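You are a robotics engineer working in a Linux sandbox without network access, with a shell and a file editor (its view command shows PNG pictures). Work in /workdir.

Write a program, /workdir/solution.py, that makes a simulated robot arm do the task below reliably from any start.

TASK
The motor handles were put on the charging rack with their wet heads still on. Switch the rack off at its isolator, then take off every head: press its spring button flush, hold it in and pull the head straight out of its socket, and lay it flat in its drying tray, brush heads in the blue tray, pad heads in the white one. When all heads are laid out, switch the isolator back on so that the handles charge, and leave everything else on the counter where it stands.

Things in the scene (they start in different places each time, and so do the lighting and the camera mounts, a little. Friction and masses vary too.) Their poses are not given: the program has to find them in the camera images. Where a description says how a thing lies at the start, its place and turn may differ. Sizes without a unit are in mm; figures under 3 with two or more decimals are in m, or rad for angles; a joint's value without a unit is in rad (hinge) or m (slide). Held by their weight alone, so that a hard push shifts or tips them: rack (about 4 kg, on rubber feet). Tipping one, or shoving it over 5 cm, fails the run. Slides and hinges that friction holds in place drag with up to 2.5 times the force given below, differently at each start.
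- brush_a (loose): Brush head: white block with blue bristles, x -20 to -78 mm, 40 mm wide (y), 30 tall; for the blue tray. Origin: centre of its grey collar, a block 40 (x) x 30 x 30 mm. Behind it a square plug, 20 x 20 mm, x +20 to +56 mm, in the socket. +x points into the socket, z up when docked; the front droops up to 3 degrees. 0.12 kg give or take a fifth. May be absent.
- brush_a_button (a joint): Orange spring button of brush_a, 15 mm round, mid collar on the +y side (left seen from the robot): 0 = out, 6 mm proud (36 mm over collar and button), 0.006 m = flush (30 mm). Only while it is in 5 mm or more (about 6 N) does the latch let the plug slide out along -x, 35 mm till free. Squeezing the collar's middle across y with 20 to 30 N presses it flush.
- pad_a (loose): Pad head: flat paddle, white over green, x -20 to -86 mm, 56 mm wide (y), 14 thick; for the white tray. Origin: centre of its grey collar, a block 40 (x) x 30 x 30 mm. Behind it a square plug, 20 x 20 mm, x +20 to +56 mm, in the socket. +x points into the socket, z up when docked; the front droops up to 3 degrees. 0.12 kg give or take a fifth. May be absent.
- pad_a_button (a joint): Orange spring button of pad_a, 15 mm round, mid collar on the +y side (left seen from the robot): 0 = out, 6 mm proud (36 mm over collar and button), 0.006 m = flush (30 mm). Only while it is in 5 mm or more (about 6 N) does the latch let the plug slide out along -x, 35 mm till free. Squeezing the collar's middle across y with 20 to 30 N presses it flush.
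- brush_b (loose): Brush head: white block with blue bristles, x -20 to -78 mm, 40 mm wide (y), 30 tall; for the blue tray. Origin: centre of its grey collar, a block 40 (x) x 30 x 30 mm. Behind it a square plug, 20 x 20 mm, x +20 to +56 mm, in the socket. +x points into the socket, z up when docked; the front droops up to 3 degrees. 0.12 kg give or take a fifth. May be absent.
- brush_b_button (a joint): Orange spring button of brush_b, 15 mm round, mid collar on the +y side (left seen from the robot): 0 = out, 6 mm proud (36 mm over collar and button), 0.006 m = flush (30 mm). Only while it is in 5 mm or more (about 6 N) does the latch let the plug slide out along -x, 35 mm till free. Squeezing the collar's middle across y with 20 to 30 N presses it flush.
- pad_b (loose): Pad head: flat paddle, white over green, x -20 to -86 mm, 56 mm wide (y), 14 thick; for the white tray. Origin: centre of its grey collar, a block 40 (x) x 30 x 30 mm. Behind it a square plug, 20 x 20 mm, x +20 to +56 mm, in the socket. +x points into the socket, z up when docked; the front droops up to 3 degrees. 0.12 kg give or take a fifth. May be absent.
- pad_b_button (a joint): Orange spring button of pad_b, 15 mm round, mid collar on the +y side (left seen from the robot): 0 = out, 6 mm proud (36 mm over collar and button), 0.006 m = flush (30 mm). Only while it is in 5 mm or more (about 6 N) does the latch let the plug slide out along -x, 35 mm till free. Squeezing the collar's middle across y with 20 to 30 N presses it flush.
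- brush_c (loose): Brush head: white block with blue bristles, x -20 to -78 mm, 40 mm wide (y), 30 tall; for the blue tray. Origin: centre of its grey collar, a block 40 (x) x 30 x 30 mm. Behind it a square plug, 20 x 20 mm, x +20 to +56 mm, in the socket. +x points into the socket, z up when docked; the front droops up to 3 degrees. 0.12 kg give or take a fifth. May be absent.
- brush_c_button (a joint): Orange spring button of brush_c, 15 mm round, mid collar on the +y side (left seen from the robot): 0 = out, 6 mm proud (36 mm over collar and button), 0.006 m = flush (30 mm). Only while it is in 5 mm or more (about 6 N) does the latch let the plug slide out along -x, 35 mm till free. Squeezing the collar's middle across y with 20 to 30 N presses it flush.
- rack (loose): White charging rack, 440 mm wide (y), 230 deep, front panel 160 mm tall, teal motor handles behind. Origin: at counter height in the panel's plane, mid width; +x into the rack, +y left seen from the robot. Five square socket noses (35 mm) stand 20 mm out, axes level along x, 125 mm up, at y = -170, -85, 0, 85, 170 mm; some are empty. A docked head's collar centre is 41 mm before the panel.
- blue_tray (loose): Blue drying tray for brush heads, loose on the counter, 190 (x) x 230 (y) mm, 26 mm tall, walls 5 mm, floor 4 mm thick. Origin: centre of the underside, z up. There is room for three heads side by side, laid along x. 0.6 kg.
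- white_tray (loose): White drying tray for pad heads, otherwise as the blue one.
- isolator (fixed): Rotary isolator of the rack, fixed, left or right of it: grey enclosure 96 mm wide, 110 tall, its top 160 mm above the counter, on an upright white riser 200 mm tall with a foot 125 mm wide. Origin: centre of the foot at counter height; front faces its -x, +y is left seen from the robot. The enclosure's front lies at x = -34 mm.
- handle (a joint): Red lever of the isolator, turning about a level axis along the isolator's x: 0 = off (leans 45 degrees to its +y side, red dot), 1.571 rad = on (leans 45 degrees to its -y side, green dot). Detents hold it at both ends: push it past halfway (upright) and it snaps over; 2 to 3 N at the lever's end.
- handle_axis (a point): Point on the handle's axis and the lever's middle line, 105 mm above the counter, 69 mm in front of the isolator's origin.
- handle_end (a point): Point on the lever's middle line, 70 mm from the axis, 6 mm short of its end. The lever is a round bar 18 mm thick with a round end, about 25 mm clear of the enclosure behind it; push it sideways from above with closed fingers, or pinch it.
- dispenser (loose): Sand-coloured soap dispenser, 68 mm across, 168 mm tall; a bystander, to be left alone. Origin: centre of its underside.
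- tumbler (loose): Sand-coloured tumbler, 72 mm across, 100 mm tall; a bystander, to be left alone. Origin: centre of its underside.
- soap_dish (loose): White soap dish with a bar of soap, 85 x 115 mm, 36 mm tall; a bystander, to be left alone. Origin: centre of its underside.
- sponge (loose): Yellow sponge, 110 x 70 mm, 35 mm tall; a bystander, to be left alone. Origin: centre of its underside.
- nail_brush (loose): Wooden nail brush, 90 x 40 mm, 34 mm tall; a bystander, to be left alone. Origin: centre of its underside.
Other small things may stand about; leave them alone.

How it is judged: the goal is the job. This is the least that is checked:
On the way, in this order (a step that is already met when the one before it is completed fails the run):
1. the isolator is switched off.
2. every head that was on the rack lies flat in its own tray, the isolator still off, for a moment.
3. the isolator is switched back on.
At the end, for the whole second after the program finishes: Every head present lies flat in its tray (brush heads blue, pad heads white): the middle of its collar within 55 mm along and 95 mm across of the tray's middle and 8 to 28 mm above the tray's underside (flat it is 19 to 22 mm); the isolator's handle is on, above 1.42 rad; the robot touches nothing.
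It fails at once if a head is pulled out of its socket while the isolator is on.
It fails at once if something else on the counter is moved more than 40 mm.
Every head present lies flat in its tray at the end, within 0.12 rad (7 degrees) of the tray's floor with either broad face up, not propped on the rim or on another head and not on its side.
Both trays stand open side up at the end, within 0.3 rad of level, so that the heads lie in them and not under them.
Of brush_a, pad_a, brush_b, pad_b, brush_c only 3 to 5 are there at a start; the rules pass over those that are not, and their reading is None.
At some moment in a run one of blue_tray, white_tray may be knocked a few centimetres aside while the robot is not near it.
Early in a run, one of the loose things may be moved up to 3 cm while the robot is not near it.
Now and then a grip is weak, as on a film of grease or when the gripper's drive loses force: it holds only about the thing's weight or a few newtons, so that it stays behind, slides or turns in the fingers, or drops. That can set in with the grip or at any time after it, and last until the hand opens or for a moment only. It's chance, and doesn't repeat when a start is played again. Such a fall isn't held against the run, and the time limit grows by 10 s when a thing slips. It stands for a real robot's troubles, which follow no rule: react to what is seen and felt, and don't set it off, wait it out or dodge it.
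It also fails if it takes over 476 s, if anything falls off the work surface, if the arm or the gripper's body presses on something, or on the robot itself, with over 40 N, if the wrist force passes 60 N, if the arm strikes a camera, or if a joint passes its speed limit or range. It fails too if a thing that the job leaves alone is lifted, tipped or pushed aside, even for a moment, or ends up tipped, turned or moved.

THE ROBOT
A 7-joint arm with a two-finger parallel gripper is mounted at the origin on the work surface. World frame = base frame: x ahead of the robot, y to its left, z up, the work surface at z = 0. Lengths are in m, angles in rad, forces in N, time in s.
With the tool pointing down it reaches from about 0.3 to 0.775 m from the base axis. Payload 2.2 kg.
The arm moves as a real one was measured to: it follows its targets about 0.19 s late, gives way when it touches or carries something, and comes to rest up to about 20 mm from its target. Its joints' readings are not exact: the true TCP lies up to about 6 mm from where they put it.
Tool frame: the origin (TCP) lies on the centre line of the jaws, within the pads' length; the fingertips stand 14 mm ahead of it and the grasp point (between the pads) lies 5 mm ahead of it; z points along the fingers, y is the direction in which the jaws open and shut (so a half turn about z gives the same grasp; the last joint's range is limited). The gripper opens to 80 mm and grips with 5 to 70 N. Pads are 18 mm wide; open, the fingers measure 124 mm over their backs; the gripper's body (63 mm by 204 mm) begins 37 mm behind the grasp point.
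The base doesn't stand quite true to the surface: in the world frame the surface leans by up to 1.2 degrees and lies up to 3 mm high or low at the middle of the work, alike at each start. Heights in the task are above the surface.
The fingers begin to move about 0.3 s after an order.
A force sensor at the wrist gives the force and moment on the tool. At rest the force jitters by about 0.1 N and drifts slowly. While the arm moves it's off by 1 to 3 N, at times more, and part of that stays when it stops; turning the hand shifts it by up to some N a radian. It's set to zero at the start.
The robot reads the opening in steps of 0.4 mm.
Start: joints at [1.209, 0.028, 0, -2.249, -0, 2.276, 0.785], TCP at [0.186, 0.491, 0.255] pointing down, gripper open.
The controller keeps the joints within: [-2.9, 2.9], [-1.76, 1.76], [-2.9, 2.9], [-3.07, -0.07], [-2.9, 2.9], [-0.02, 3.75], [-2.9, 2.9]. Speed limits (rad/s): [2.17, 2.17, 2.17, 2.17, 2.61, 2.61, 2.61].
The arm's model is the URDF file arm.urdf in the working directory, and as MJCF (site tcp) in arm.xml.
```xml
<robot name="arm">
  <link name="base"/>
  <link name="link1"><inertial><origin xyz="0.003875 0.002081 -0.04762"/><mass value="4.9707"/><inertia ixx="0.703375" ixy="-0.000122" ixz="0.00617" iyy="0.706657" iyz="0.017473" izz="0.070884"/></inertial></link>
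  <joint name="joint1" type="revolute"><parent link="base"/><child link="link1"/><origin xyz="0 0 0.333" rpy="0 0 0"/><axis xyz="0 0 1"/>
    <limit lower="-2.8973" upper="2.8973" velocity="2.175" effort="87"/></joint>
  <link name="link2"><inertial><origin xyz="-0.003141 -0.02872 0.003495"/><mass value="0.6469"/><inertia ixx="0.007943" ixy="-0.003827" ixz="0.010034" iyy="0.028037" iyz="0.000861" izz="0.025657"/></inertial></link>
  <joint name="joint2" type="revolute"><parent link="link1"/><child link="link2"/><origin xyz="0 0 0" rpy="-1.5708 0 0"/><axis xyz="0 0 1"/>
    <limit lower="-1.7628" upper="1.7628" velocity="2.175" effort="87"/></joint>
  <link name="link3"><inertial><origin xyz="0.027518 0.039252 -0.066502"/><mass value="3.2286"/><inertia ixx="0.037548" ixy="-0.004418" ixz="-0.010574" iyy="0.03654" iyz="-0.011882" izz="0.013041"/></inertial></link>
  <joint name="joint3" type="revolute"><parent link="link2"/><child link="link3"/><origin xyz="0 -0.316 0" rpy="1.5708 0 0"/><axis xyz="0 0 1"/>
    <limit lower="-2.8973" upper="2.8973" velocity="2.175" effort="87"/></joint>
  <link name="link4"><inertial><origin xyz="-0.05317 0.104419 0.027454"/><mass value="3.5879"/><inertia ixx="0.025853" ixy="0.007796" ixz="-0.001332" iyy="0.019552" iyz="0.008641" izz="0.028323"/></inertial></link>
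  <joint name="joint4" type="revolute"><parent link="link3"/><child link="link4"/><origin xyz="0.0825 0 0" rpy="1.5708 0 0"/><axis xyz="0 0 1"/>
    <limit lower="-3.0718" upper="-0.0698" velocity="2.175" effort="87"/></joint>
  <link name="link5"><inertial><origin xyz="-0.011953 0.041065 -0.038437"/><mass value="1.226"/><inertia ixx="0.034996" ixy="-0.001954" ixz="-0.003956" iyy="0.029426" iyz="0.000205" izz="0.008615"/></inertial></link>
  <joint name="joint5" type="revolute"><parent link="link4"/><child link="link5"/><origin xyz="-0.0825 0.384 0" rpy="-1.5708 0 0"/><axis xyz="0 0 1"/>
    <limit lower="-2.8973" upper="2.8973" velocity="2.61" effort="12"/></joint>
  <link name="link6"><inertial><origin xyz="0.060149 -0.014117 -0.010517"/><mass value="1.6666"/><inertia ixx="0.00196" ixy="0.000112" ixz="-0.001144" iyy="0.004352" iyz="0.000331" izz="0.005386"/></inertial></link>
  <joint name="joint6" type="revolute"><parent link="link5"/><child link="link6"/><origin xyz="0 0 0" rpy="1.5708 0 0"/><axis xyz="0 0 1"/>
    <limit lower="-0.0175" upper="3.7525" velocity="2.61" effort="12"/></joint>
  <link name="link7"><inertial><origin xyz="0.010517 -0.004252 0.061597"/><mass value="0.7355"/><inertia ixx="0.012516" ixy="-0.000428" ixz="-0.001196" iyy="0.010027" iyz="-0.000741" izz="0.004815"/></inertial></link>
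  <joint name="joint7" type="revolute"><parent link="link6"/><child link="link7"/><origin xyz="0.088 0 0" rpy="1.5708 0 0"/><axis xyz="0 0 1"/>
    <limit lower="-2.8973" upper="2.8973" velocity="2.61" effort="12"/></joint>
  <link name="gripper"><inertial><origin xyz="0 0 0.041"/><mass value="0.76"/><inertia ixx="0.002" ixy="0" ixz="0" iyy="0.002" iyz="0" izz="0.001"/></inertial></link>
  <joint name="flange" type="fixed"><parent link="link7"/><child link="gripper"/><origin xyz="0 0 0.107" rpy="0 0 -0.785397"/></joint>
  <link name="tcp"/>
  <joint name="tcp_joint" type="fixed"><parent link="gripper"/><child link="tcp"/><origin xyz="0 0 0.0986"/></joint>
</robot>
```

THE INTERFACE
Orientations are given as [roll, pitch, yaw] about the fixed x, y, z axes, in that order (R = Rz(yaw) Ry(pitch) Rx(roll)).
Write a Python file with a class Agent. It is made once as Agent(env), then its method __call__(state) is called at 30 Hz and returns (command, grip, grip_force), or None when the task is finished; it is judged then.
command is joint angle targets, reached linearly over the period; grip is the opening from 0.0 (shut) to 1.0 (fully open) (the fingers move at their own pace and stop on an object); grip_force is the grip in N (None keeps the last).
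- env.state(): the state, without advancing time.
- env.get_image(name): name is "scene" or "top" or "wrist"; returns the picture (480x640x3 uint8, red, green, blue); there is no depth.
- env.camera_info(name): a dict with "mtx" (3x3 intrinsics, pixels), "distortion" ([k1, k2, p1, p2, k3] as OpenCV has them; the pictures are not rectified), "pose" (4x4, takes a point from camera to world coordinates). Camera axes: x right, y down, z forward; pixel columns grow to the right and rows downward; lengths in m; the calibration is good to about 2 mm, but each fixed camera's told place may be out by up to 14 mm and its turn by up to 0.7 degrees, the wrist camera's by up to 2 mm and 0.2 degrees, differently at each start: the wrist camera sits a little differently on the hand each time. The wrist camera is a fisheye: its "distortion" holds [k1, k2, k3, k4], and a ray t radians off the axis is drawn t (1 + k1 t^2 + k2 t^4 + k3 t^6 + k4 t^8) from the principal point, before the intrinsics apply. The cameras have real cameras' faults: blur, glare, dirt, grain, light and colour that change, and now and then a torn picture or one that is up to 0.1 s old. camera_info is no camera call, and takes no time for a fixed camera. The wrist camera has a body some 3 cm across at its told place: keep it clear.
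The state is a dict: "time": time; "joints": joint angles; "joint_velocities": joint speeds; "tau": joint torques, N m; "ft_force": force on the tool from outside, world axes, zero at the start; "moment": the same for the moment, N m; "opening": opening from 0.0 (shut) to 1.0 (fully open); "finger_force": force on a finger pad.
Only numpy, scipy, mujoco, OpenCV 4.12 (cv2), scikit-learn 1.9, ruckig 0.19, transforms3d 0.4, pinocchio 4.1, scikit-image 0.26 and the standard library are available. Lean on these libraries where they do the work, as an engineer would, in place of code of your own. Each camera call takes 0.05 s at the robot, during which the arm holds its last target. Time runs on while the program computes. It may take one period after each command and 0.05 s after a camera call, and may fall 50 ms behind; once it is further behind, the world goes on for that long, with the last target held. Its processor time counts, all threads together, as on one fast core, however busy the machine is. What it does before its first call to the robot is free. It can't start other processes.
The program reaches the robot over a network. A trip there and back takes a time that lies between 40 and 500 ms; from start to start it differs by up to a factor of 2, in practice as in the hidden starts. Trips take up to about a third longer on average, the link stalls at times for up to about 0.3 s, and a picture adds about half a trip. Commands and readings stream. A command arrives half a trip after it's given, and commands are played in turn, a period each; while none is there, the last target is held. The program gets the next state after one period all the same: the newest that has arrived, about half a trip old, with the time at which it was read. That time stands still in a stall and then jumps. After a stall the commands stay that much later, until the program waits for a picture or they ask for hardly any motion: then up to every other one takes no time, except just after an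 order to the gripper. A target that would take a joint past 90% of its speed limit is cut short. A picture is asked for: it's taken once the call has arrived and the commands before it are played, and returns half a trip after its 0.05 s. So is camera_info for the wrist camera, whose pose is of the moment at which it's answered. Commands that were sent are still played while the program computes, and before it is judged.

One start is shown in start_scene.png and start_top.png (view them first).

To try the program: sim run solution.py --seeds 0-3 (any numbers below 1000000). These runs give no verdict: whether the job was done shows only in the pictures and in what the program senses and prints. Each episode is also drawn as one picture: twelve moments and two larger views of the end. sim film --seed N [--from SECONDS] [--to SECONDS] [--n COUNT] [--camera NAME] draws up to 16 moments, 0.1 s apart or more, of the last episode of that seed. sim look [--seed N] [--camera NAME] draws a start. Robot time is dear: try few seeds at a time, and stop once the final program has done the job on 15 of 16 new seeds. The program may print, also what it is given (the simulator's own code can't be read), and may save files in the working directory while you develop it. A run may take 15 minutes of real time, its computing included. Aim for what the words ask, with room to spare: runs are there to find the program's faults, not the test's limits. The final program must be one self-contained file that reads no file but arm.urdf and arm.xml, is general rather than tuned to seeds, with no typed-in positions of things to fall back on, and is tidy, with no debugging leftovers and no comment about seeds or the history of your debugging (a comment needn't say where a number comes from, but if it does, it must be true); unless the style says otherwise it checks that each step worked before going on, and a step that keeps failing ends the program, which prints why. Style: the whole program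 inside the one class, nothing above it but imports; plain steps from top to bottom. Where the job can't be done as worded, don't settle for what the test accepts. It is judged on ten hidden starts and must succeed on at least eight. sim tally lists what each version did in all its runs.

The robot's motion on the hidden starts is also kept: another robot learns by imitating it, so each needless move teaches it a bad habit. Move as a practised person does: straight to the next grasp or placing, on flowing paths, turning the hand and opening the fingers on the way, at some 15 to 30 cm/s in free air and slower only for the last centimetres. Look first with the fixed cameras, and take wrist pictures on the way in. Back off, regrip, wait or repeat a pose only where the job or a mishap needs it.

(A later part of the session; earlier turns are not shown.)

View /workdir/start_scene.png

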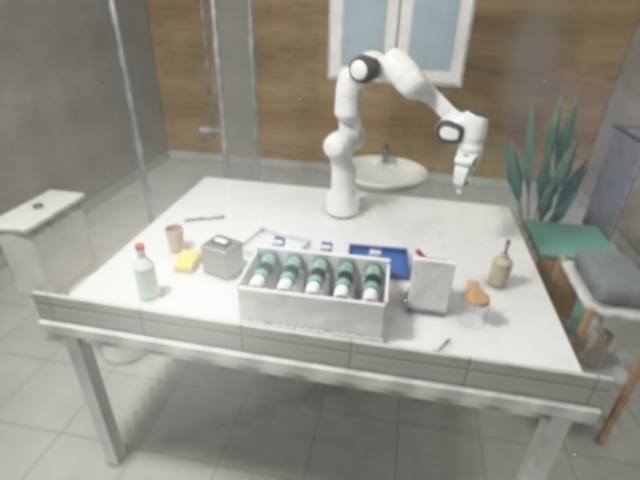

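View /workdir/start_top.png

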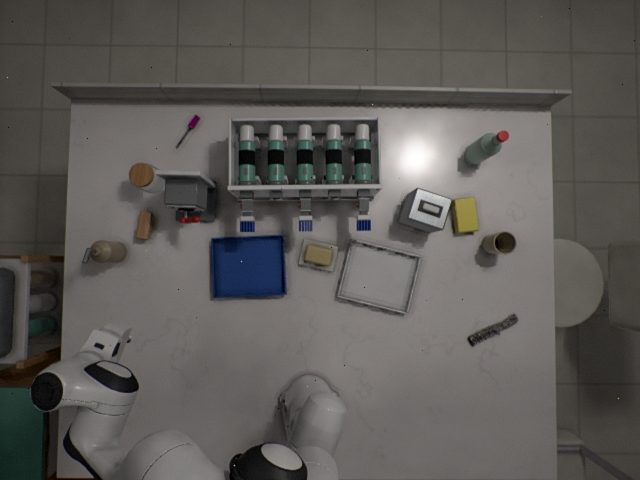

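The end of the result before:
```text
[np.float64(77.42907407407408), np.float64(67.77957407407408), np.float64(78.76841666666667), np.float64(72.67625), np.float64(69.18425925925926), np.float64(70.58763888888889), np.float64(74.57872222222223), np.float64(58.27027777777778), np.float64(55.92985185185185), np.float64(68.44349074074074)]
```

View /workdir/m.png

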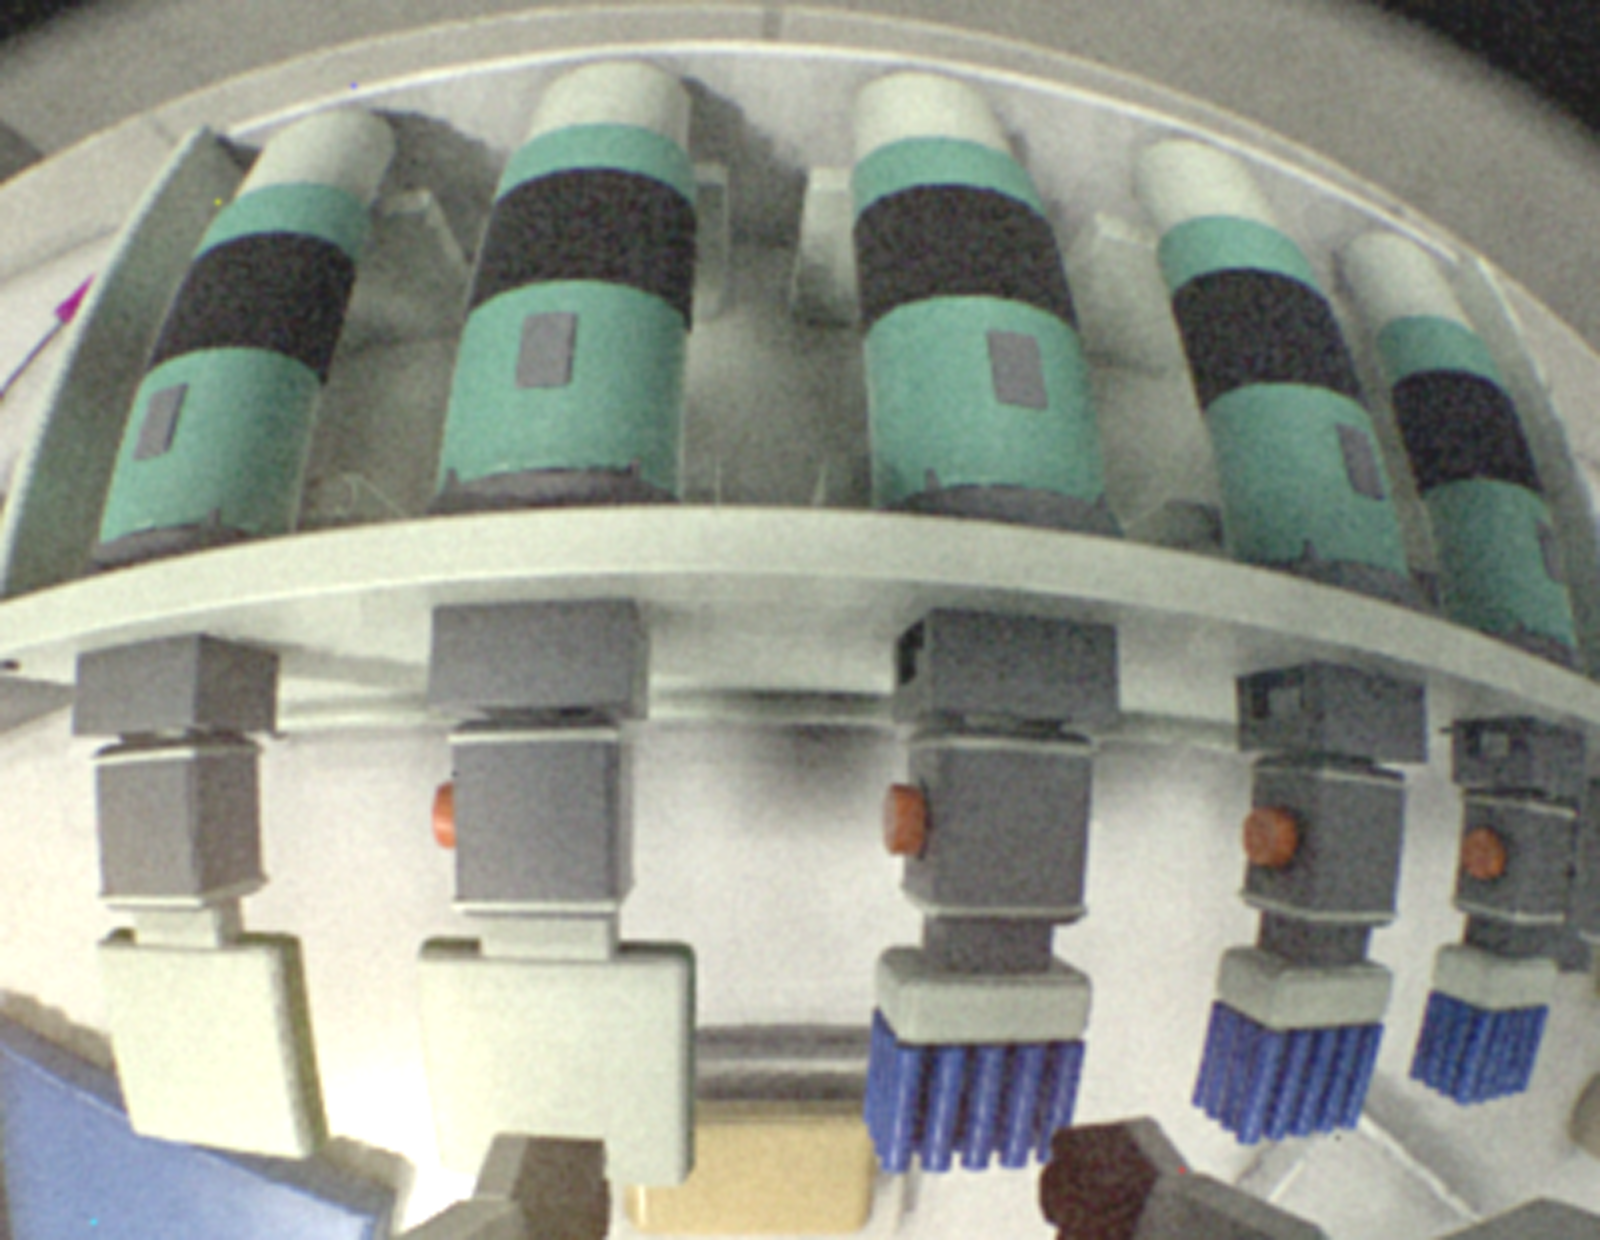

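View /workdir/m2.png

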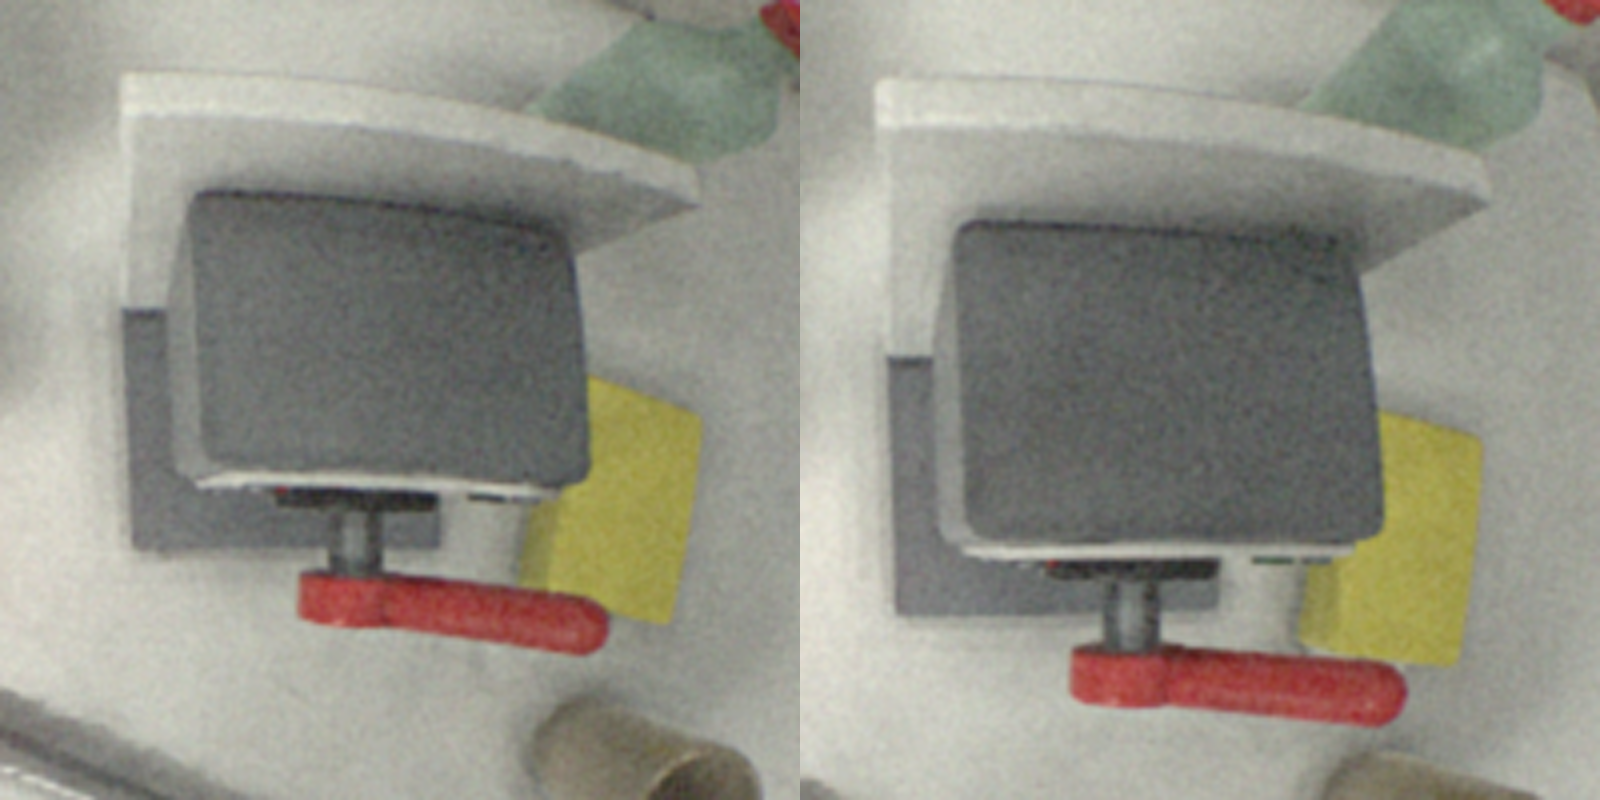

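```bash
cd /workdir; mkdir -p looks; time (for s in $(seq 8 47); do f=$(sim look --seed $s --camera top | awk '{print $2}'); mv $f looks/top_$s.png; done); for s in 2 3 4 5 6 7; do cp pics/look_$((s+1)).png looks/top_$s.png; done; ls looks | wc -l
cat > t4.py <<'E'
import pickle,cv2,numpy as np
d=pickle.load(open('data/p1.pkl','rb'))
def plan(p,z,xs,ys):
    I=p['info'];T=I['pose'];X,Y=np.meshgrid(xs,ys,indexing='ij'); P=np.stack([X,Y,X*0+z],-1).reshape(-1,3)
    pc=(P-T[:3,3])@T[:3,:3]
    uv=cv2.fisheye.projectPoints(pc[None],np.zeros(3),np.zeros(3),I['mtx'],I['distortion'])[0].reshape(*X.shape,2).astype('f')
    im=np.clip(cv2.GaussianBlur(p['im'][...,::-1],(0,0),.7)*2.2,0,255).astype('uint8')
    print(T[:3,3])
    return cv2.remap(im,uv,None,cv2.INTER_CUBIC)
xs=np.arange(.85,.47,-.0005);ys=np.arange(.15,-.25,-.0005)
cv2.imwrite('m.png',np.hstack([plan(d['pics'][i],.14,xs,ys) for i in (2,6)]))
E
python t4.py
```

View /workdir/m.png

```text
46
[ 0.63243404 -0.14586489  0.32813603]
[0.59144582 0.02448808 0.28514131]

real	5m6.942s
user	0m1.845s
sys	0m1.008s
```

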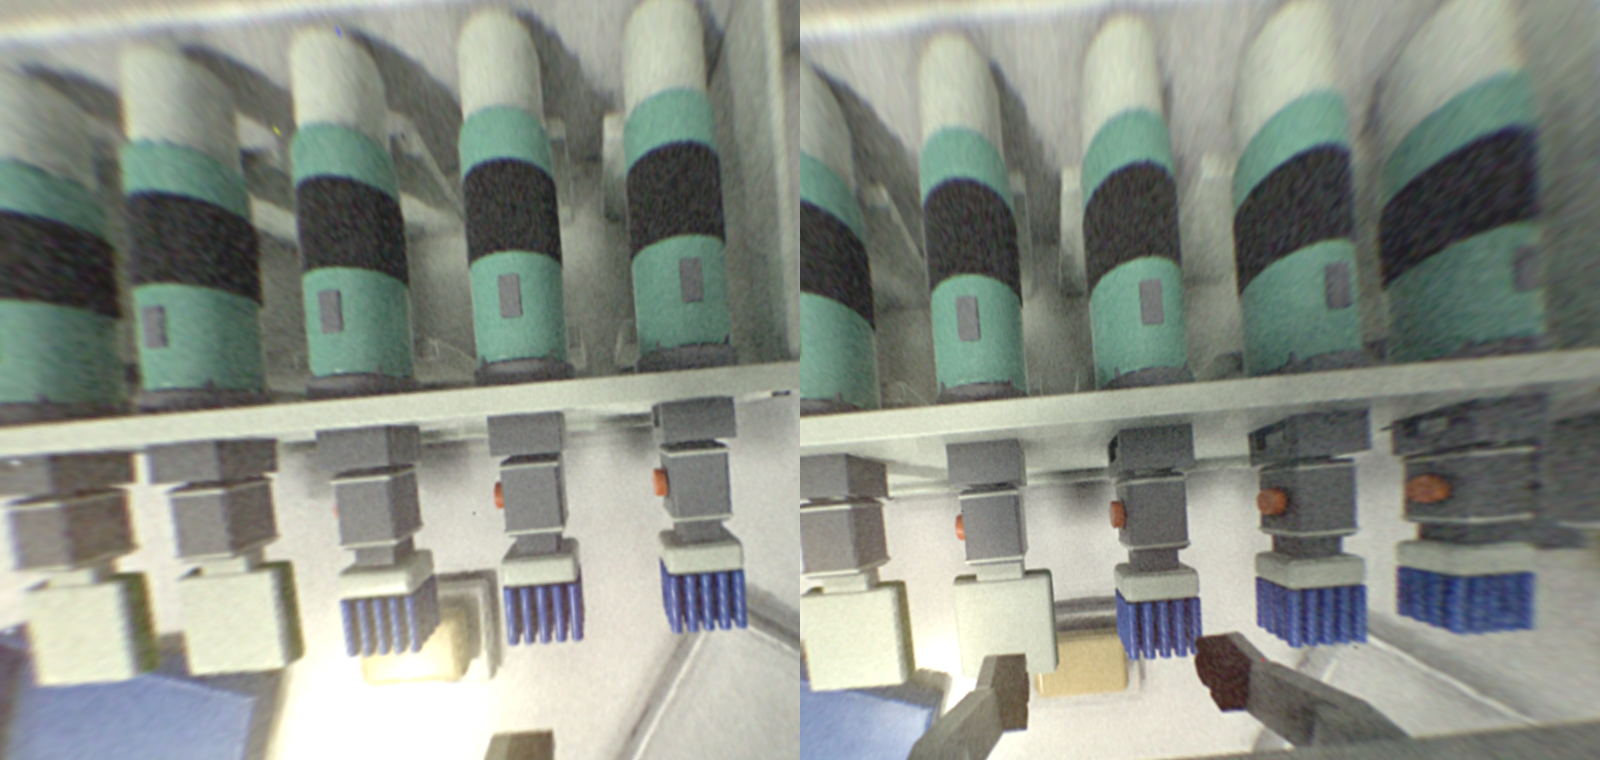

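```bash
cd /workdir; cat > vis.py <<'E'
from types import SimpleNamespace
import cv2
import numpy as np
from scipy.spatial.transform import Rotation


class Vision:
    SLOTS = (-0.170, -0.085, 0.0, 0.085, 0.170)

    def build_models(self):
        collar = [(-20, 20, -15, 15, -15, 15, "grey"), (-7, 7, 15, 21, -7, 7, "red"), (20, 56, -10, 10, -10, 10, None)]
        heads = {
            "brush": collar + [(-30, -20, -11, 11, -11, 11, None), (-44, -30, -20, 20, -15, 15, None),
                               (-78, -44, -19, 19, -14, 14, "blue")],
            "pad": collar + [(-30, -20, -12, 12, -5, 5, None), (-86, -30, -28, 28, -7, 7, "not blue")]}
        self.head_model = {kind: self.model(boxes) for kind, boxes in heads.items()}
        rack = [(0, 12, -220, 220, 0, 160, None)]
        for y in np.array(self.SLOTS) * 1000:
            rack += [(-20, 0, y - 17.5, y + 17.5, 107.5, 142.5, None), (22, 72, y - 22, y + 22, 134, 135, "teal"),
                     (118, 142, y - 21, y + 21, 134, 135, "teal")]
        self.rack_model = self.model(rack)
        walls = [(-95, -90, -115, 115, 0, 26, None), (90, 95, -115, 115, 0, 26, None),
                 (-90, 90, -115, -110, 0, 26, None), (-90, 90, 110, 115, 0, 26, None)]
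        self.tray_model = {"brush": self.model(walls + [(-90, 90, -110, 110, 0, 4, "blue")]),
                           "pad": self.model(walls + [(-90, 90, -110, 110, 0, 4, "not blue")])}
        self.isolator_model = self.model([(-34, 34, -48, 48, 50, 160, "grey"), (34, 46, -62.5, 62.5, 0, 200, None)])

    @staticmethod
    def frame(position, yaw=0.0, pitch=0.0, roll=0.0):
        pose = np.eye(4)
        pose[:3, :3] = Rotation.from_euler("xyz", [roll, pitch, yaw]).as_matrix()
        pose[:3, 3] = position
        return pose

    @staticmethod
    def apply(pose, points):
        return np.asarray(points) @ pose[:3, :3].T + pose[:3, 3]

    @staticmethod
    def heading(pose):
        return np.arctan2(pose[1, 0], pose[0, 0])

    def model(self, boxes):
        """Sample the edges and coloured faces of boxes given as (x0, x1, y0, y1, z0, z1 in mm, colour)."""
        spans = np.array([box[:6] for box in boxes], float).reshape(-1, 3, 2) / 1000
        axes, edges, patches = np.eye(3), [], {}
        for span, (*_, colour) in zip(spans, boxes):
            size = span[:, 1] - span[:, 0]
            ticks = [lo + (np.arange(n) + 0.5) / n * s for lo, s in zip(span[:, 0], size) for n in [int(s / 0.006) + 1]]
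            for a, b, c in ((0, 1, 2), (1, 2, 0), (2, 0, 1)):
                for i in (0, 1):
                    if colour not in (None, "grey"):
                        patches.setdefault(colour, []).extend(
                            span[a, i] * axes[a] + u * axes[b] + v * axes[c] for u in ticks[b] for v in ticks[c])
                    for j in (0, 1) if colour not in ("teal", "red") else ():
                        edges += [(t * axes[a] + span[b, i] * axes[b] + span[c, j] * axes[c], axes[a]) for t in ticks[a]]
        edges = np.array(edges)
        return SimpleNamespace(spans=spans, points=edges[:, 0], tangents=edges[:, 1],
                               patches={colour: np.array(points) for colour, points in patches.items()})

    def develop(self, image, info, pose, fisheye):
        image = cv2.GaussianBlur(image.astype(np.float32), (0, 0), 0.9 if fisheye else 0.5)
        middle = image[100:340:4, 120:520:4].reshape(-1, 3) + 1
        middle = middle[middle.sum(1) >= np.median(middle.sum(1))]
        white = np.median(middle / middle.mean(1, keepdims=True), axis=0) * np.median(middle.mean(1))
        return SimpleNamespace(image=image / white, mtx=info["mtx"], distortion=info["distortion"], pose=pose,
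                               fisheye=fisheye, blockers=[])

    def project(self, shot, points):
        x, y, z = ((points - shot.pose[:3, 3]) @ shot.pose[:3, :3]).astype(np.float32).T
        k = shot.distortion.astype(np.float32)
        if shot.fisheye:
            r = np.hypot(x, y) + 1e-9
            t = np.minimum(np.arctan2(r, z), 1.6)
            s = t * t
            gain = t * (1 + s * (k[0] + s * (k[1] + s * (k[2] + s * k[3])))) / r
            x, y = x * gain, y * gain
        else:
            x, y = x / z, y / z
            s = x * x + y * y
            gain = 1 + s * (k[0] + s * (k[1] + s * k[4]))
            x, y = (x * gain + 2 * k[2] * x * y + k[3] * (s + 2 * x * x),
                    y * gain + 2 * k[3] * x * y + k[2] * (s + 2 * y * y))
        return np.stack([shot.mtx[0, 0] * x + shot.mtx[0, 2], shot.mtx[1, 1] * y + shot.mtx[1, 2]], -1).T.T

    def sample(self, shot, pixels):
        return cv2.remap(shot.image, pixels.astype(np.float32), None, cv2.INTER_LINEAR, borderMode=cv2.BORDER_REPLICATE)

    def visible(self, shot, points, blockers):
        """Which world points the camera sees past the given (spans, pose) boxes and the robot's hand."""
        seen = np.ones(len(points), bool)
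        for spans, pose in blockers + shot.blockers:
            inverse = np.linalg.inv(pose)
            eye = self.apply(inverse, shot.pose[:3, 3])
            ray = (self.apply(inverse, points) - eye + 1e-9).T.astype(np.float32)
            low, high = (spans[:, :, 0] + 2e-4 - eye).astype(np.float32), (spans[:, :, 1] - 2e-4 - eye).astype(np.float32)
            a, b = low[:, :, None] / ray, high[:, :, None] / ray
            enter, leave = np.minimum(a, b).max(1), np.maximum(a, b).min(1)
            seen &= ~((enter < leave) & (enter < 1) & (leave > 0)).any(0)
        if shot.fisheye:
            ray = (points - shot.pose[:3, 3])
            seen &= ray @ shot.pose[:3, 2] > 0.35 * np.linalg.norm(ray, axis=1)
        return seen

    def edges(self, shot, parts, pose, others=()):
        """Visible edge points and their directions, in the frame of a thing made of (model, offset) parts."""
        points = np.vstack([self.apply(offset, model.points) for model, offset in parts])
        tangents = np.vstack([model.tangents @ offset[:3, :3].T for model, offset in parts])
        seen = self.visible(shot, self.apply(pose, points), [(m.spans, pose @ o) for m, o in parts] + list(others))
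        return points[seen], tangents[seen]

    @staticmethod
    def tint(rgb, colour):
        """How strongly white-balanced pixels show a colour, from 0 to 1."""
        r, g, b = np.moveaxis(rgb / (rgb.sum(-1, keepdims=True) + 0.1), -1, 0)
        if colour == "not blue":
            return -np.clip((b - np.maximum(r, g) - 0.02) / 0.08, 0, 1)
        excess = {"blue": lambda: (b - np.maximum(r, g) - 0.02) / 0.08,
                  "teal": lambda: (np.minimum(g - r, 3 * (g - b) + 0.06) - 0.03) / 0.06,
                  "red": lambda: (r - np.maximum(g, b) - np.abs(g - b) * 0.7 - 0.04) / 0.1}[colour]()
        return np.clip(excess, 0, 1)

    def plan_view(self, shot, centre, half, cell):
        """The picture laid out on the level plane through centre: rows along x, columns along y."""
        xs, ys = (centre[k] + cell * np.arange(-half[k], half[k] + 1) for k in (0, 1))
        grid = np.stack(np.meshgrid(xs, ys, centre[2], indexing="ij"), -1)[:, :, 0]
        return self.sample(shot, self.project(shot, grid.reshape(-1, 3)).reshape(len(xs), len(ys), 2)), grid

    def search(self, shot, model, guess, height, reach, turn, cell, others=(), allowed=None):
        """Slide and turn a model over the plan view at the given height above its origin; return best pose, score."""
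        eye, centre = shot.pose[:3, 3], guess[:3, 3] + [0, 0, height]

        def flatten(points):
            return (eye + (points - eye) * ((centre[2] - eye[2]) / (points[:, 2:] - eye[2])) - centre)[:, :2] / cell

        points, tangents = self.edges(shot, [(model, np.eye(4))], guess, others)
        level = np.abs(tangents @ guess[2, :3]) < 0.7
        points, tangents = points[level], tangents[level]
        patches = {colour: p[self.visible(shot, self.apply(guess, p), [(model.spans, guess), *others])]
                   for colour, p in model.patches.items()}
        patches = {colour: p for colour, p in patches.items() if len(p)}
        if len(points) < 10:
            return guess, 0.0
        turns = np.linspace(-turn, turn, 2 * int(np.ceil(turn / 0.05)) + 1)
        poses = [self.frame(guess[:3, 3], a) @ self.frame(-guess[:3, 3]) @ guess for a in turns]
        everything = np.vstack([points, *patches.values()])
        spots = np.vstack([flatten(self.apply(pose, everything)) for pose in poses])
        low, high = np.floor(spots.min(0)).astype(int), np.ceil(spots.max(0)).astype(int)
        margin = np.ceil(np.broadcast_to(reach, 2) / cell).astype(int)
        half = (high - low + 1) // 2
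        view, _ = self.plan_view(shot, centre + np.r_[(low + half) * cell, 0], half + margin, cell)
        shade = cv2.GaussianBlur(np.log(view.mean(2) + 0.15), (0, 0), 0.7)
        gx, gy = cv2.Sobel(shade, -1, 0, 1, scale=0.125), cv2.Sobel(shade, -1, 1, 0, scale=0.125)
        strength = gx * gx + gy * gy + 0.03 ** 2
        field = cv2.GaussianBlur(np.dstack([(gx * gx - gy * gy) / strength, 2 * gx * gy / strength]), (0, 0), 0.7)
        layers = np.dstack([field] + [self.tint(view, colour) for colour in patches]).astype(np.float32)
        best = (-np.inf, guess)
        for pose in poses:
            template = np.zeros((*(2 * half + 1), layers.shape[2]), np.float32)
            along = tangents @ pose[:3, :3].T
            angle = 2 * np.arctan2(along[:, 1], along[:, 0])
            marks = [(points, -np.cos(angle) / len(points)), (points, -np.sin(angle) / len(points))]
            marks += [(p, 0.3 / len(p) * min(1, len(p) / 40)) for p in patches.values()]
            for layer, (p, weight) in enumerate(marks):
                row, column = (np.rint(flatten(self.apply(pose, p))).astype(int) - low).T
                np.add.at(template, (row, column, layer), weight)
            score = sum(cv2.matchTemplate(np.ascontiguousarray(layers[..., k]), np.ascontiguousarray(template[..., k]), cv2.TM_CCORR)
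                        for k in range(layers.shape[2]))
            shifts = (np.moveaxis(np.indices(score.shape), 0, -1) - margin) * cell
            if allowed:
                score = np.where(allowed(guess[:2, 3] + shifts), score, -1)
            if score.max() > best[0]:
                best = (score.max(), self.frame(np.r_[shifts.reshape(-1, 2)[score.argmax()], 0]) @ pose)
        return best[1], float(best[0])

    def refine(self, shot, parts, pose, spread, others=(), widths=(5, 3, 2, 2)):
        """Pull a model's edges onto the picture's; spread is the prior (m, rad). Return pose and share of edges found."""
        points, tangents = self.edges(shot, parts, pose, others)
        if len(points) < 20:
            return pose, 0.0
        total, prior = np.zeros(6), np.diag(1 / np.square(spread))
        for width in widths:
            world = self.apply(pose, points)
            pixels = self.project(shot, world)
            jacobian = np.stack([self.project(shot, world + 1e-3 * axis) - pixels for axis in pose[:3, :3].T], -1) * 1e3
            along = np.einsum("nij,nj->ni", jacobian, tangents)
            length = np.linalg.norm(along, axis=1, keepdims=True) + 1e-6
            along /= length
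            normal = along[:, ::-1] * [1, -1]
            across = np.arange(-width - 1, width + 1.1, 0.5)
            profile = sum(self.sample(shot, pixels[:, None] + k * along[:, None] + across[:, None] * normal[:, None])
                          for k in (-2, 0, 2)) / 3
            profile = np.log(profile + 0.15)
            slope = np.linalg.norm(profile[:, 4:] - profile[:, :-4], axis=2)
            peak = (slope[:, 1:-1] >= slope[:, :-2]) & (slope[:, 1:-1] >= slope[:, 2:])
            offsets = across[3:-3]
            merit = slope[:, 1:-1] * peak * np.exp(-0.5 * (offsets / width) ** 2)
            pick = merit.argmax(1)
            left, mid, right = (slope[np.arange(len(pick)), pick + k] for k in range(3))
            error = offsets[pick] + 0.25 * (right - left) / np.maximum(2 * mid - left - right, 1e-3) * (merit.max(1) > 0)
            trust = np.clip(mid / 0.12 - 0.3, 0, 1) * (merit.max(1) > 0) * np.minimum(length[:, 0] * 0.006 / 4, 1)
            row = np.einsum("ni,nij->nj", normal, jacobian)
            row = np.hstack([row, np.cross(points, row)])
            step = np.zeros(6)
            for _ in range(4):
                weight = 0.3 * trust / (1 + ((error - row @ step) / (0.35 * width)) ** 2) ** 2
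                step = np.linalg.solve(row.T @ (row * weight[:, None]) + prior, row.T @ (weight * error) - prior @ total)
            total += step
            pose = pose @ self.frame(step[:3], step[5], step[4], step[3])
        found = (np.abs(error - row @ step) < 1.2) & (mid > 0.06) & (merit.max(1) > 0)
        return pose, float(found.mean())
E
cat > dbg.py <<'E'
import cv2,numpy as np
def canvas(shot,s=1): return cv2.resize(np.clip(shot.image[...,::-1]*190,0,255).astype('uint8'),None,fx=s,fy=s,interpolation=cv2.INTER_CUBIC)
def draw(V,im,shot,parts,pose,col=(0,0,255),s=1):
    p,_=V.edges(shot,parts,pose)
    for u in V.project(shot,V.apply(pose,p)): cv2.circle(im,tuple(int(round(x)) for x in (u+.5)*s-.5),1 if s>1 else 0,col,-1)
def pp(V,T):
    from scipy.spatial.transform import Rotation
    return np.r_[np.round(T[:3,3]*1e3,1),np.round(np.degrees(Rotation.from_matrix(T[:3,:3]).as_euler('xyz')),2)]
E
cat > t5.py <<'E'
import pickle,time
from vis import *; from dbg import *
np.set_printoptions(precision=3,suppress=True,linewidth=150)
V=Vision();V.build_models(); d=pickle.load(open('data/p1.pkl','rb')); I=np.eye(4)
def S(i):
    p=d['pics'][i]; s=V.develop(p['im'],p['info'],p['info']['pose'],True); return s
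ims=[]
for i in (2,3,4,5,6):
    s=S(i); t=time.time()
    T,sc=V.search(s,V.rack_model,V.frame([.63,-.01,0],.05),.14,.04,.1,.002); t1=time.time()
    parts=[(V.rack_model,I)]+[(V.head_model[k],V.frame([-.041,y,.125],0,-.03)) for k,y in zip(['brush']*3+['pad']*2,V.SLOTS)]
    T2,q=V.refine(s,parts,T,[.01,.01,.01,.015,.01,.03],widths=(8,6,4,3,2,2))
    print(i,pp(V,T),sc,pp(V,T2),q,pp(V,T2@V.frame([-.041,0,.125])),t1-t,time.time()-t1)
    if i in(2,6): im=canvas(s,3);draw(V,im,s,parts,T2,s=3);ims.append(im[50:1000,200:1700])
cv2.imwrite('m.png',np.vstack(ims)); ims=[]
for i in (0,1):
    s=S(i); T,sc=V.search(s,V.isolator_model,V.frame([.6,-.37,0],0),.16,.04,.2,.002)
    T2,q=V.refine(s,[(V.isolator_model,I)],T,[.01,.01,.01,.01,.01,.05],widths=(8,6,4,3,2,2)); print(pp(V,T),sc,pp(V,T2),q)
    im=canvas(s,3);draw(V,im,s,[(V.isolator_model,I)],T2,s=3);ims.append(im[150:950,750:1550])
for i,k,g in ((7,'brush',[.35,.27,0]),(8,'brush',[.35,.27,0]),(9,'pad',[.35,-.27,0])):
    s=S(i);t=time.time(); T,sc=V.search(s,V.tray_model[k],V.frame(g,-.3),.026,.06,.25,.003)
    T2,q=V.refine(s,[(V.tray_model[k],I)],T,[.01,.01,.01,.01,.01,.05]); print(pp(V,T),sc,pp(V,T2),q,time.time()-t)
    if i!=8: im=canvas(s,3);draw(V,im,s,[(V.tray_model[k],I)],T2,s=3);ims.append(im[200:1000,600:1400])
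cv2.imwrite('m2.png',np.vstack([np.hstack(ims[:2]),np.hstack(ims[2:])]))
E
OMP_NUM_THREADS=1 python t5.py
```

View /workdir/m.png

View /workdir/m2.png

```text
2 [636.   -28.     0.     0.     0.     5.73] 0.685783863067627 [638.1  -27.4   -0.7   -0.23  -0.66   4.81] 0.6966394187102634 [595.8  -30.5  123.8   -0.23  -0.66   4.81] 0.1593773365020752 0.04375600814819336
3 [636.   -28.     0.     0.     0.     5.73] 0.6932777166366577 [637.4  -28.2   -1.7   -0.65  -0.7    4.7 ] 0.6596958174904943 [594.9  -30.2  122.8   -0.65  -0.7    4.7 ] 0.14759397506713867 0.043389081954956055
4 [636.   -26.     0.     0.     0.     5.73] 0.6890581846237183 [636.7  -25.9   -0.3    0.21  -0.46   4.67] 0.6771653543307087 [594.9  -29.8  124.4    0.21  -0.46   4.67] 0.14922714233398438 0.04164433479309082
5 [636.   -26.     0.     0.     0.     5.73] 0.5997302532196045 [637.   -26.2   -0.1    0.11  -0.59   4.69] 0.6517205422314911 [594.8  -29.9  124.5    0.11  -0.59   4.69] 0.1569347381591797 0.039888620376586914
6 [636.   -26.     0.     0.     0.     5.73] 0.637523353099823 [637.6  -27.4    1.8   -0.56  -0.73   4.73] 0.6653846153846154 [595.1  -29.7  126.3   -0.56  -0.73   4.73] 0.14730453491210938 0.04218149185180664
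[ 626.   -410.      0.      0.      0.      2.86] 0.38537657260894775 [ 621.1  -409.      1.8    -0.12    0.21    1.72] 0.5145985401459854
[ 622. -410.    0.    0.    0.    0.] 0.3912230432033539 [ 622.8  -409.1     1.     -0.13   -0.2     0.94] 0.48175182481751827
[353.   267.     0.     0.     0.   -11.46] 0.9150146245956421 [353.8  267.    -0.7    0.16   0.03 -12.14] 0.5340909090909091 0.22537016868591309
[353.   267.     0.     0.     0.   -11.46] 0.8177168369293213 [352.9  265.7   -0.4   -0.04  -0.42 -12.25] 0.5272727272727272 0.22106122970581055
[ 362.   -309.      0.      0.      0.    -28.65] 0.5510066747665405 [ 362.2  -307.4    -3.8     0.25    0.16  -28.41] 0.6022727272727273 0.22658514976501465
```

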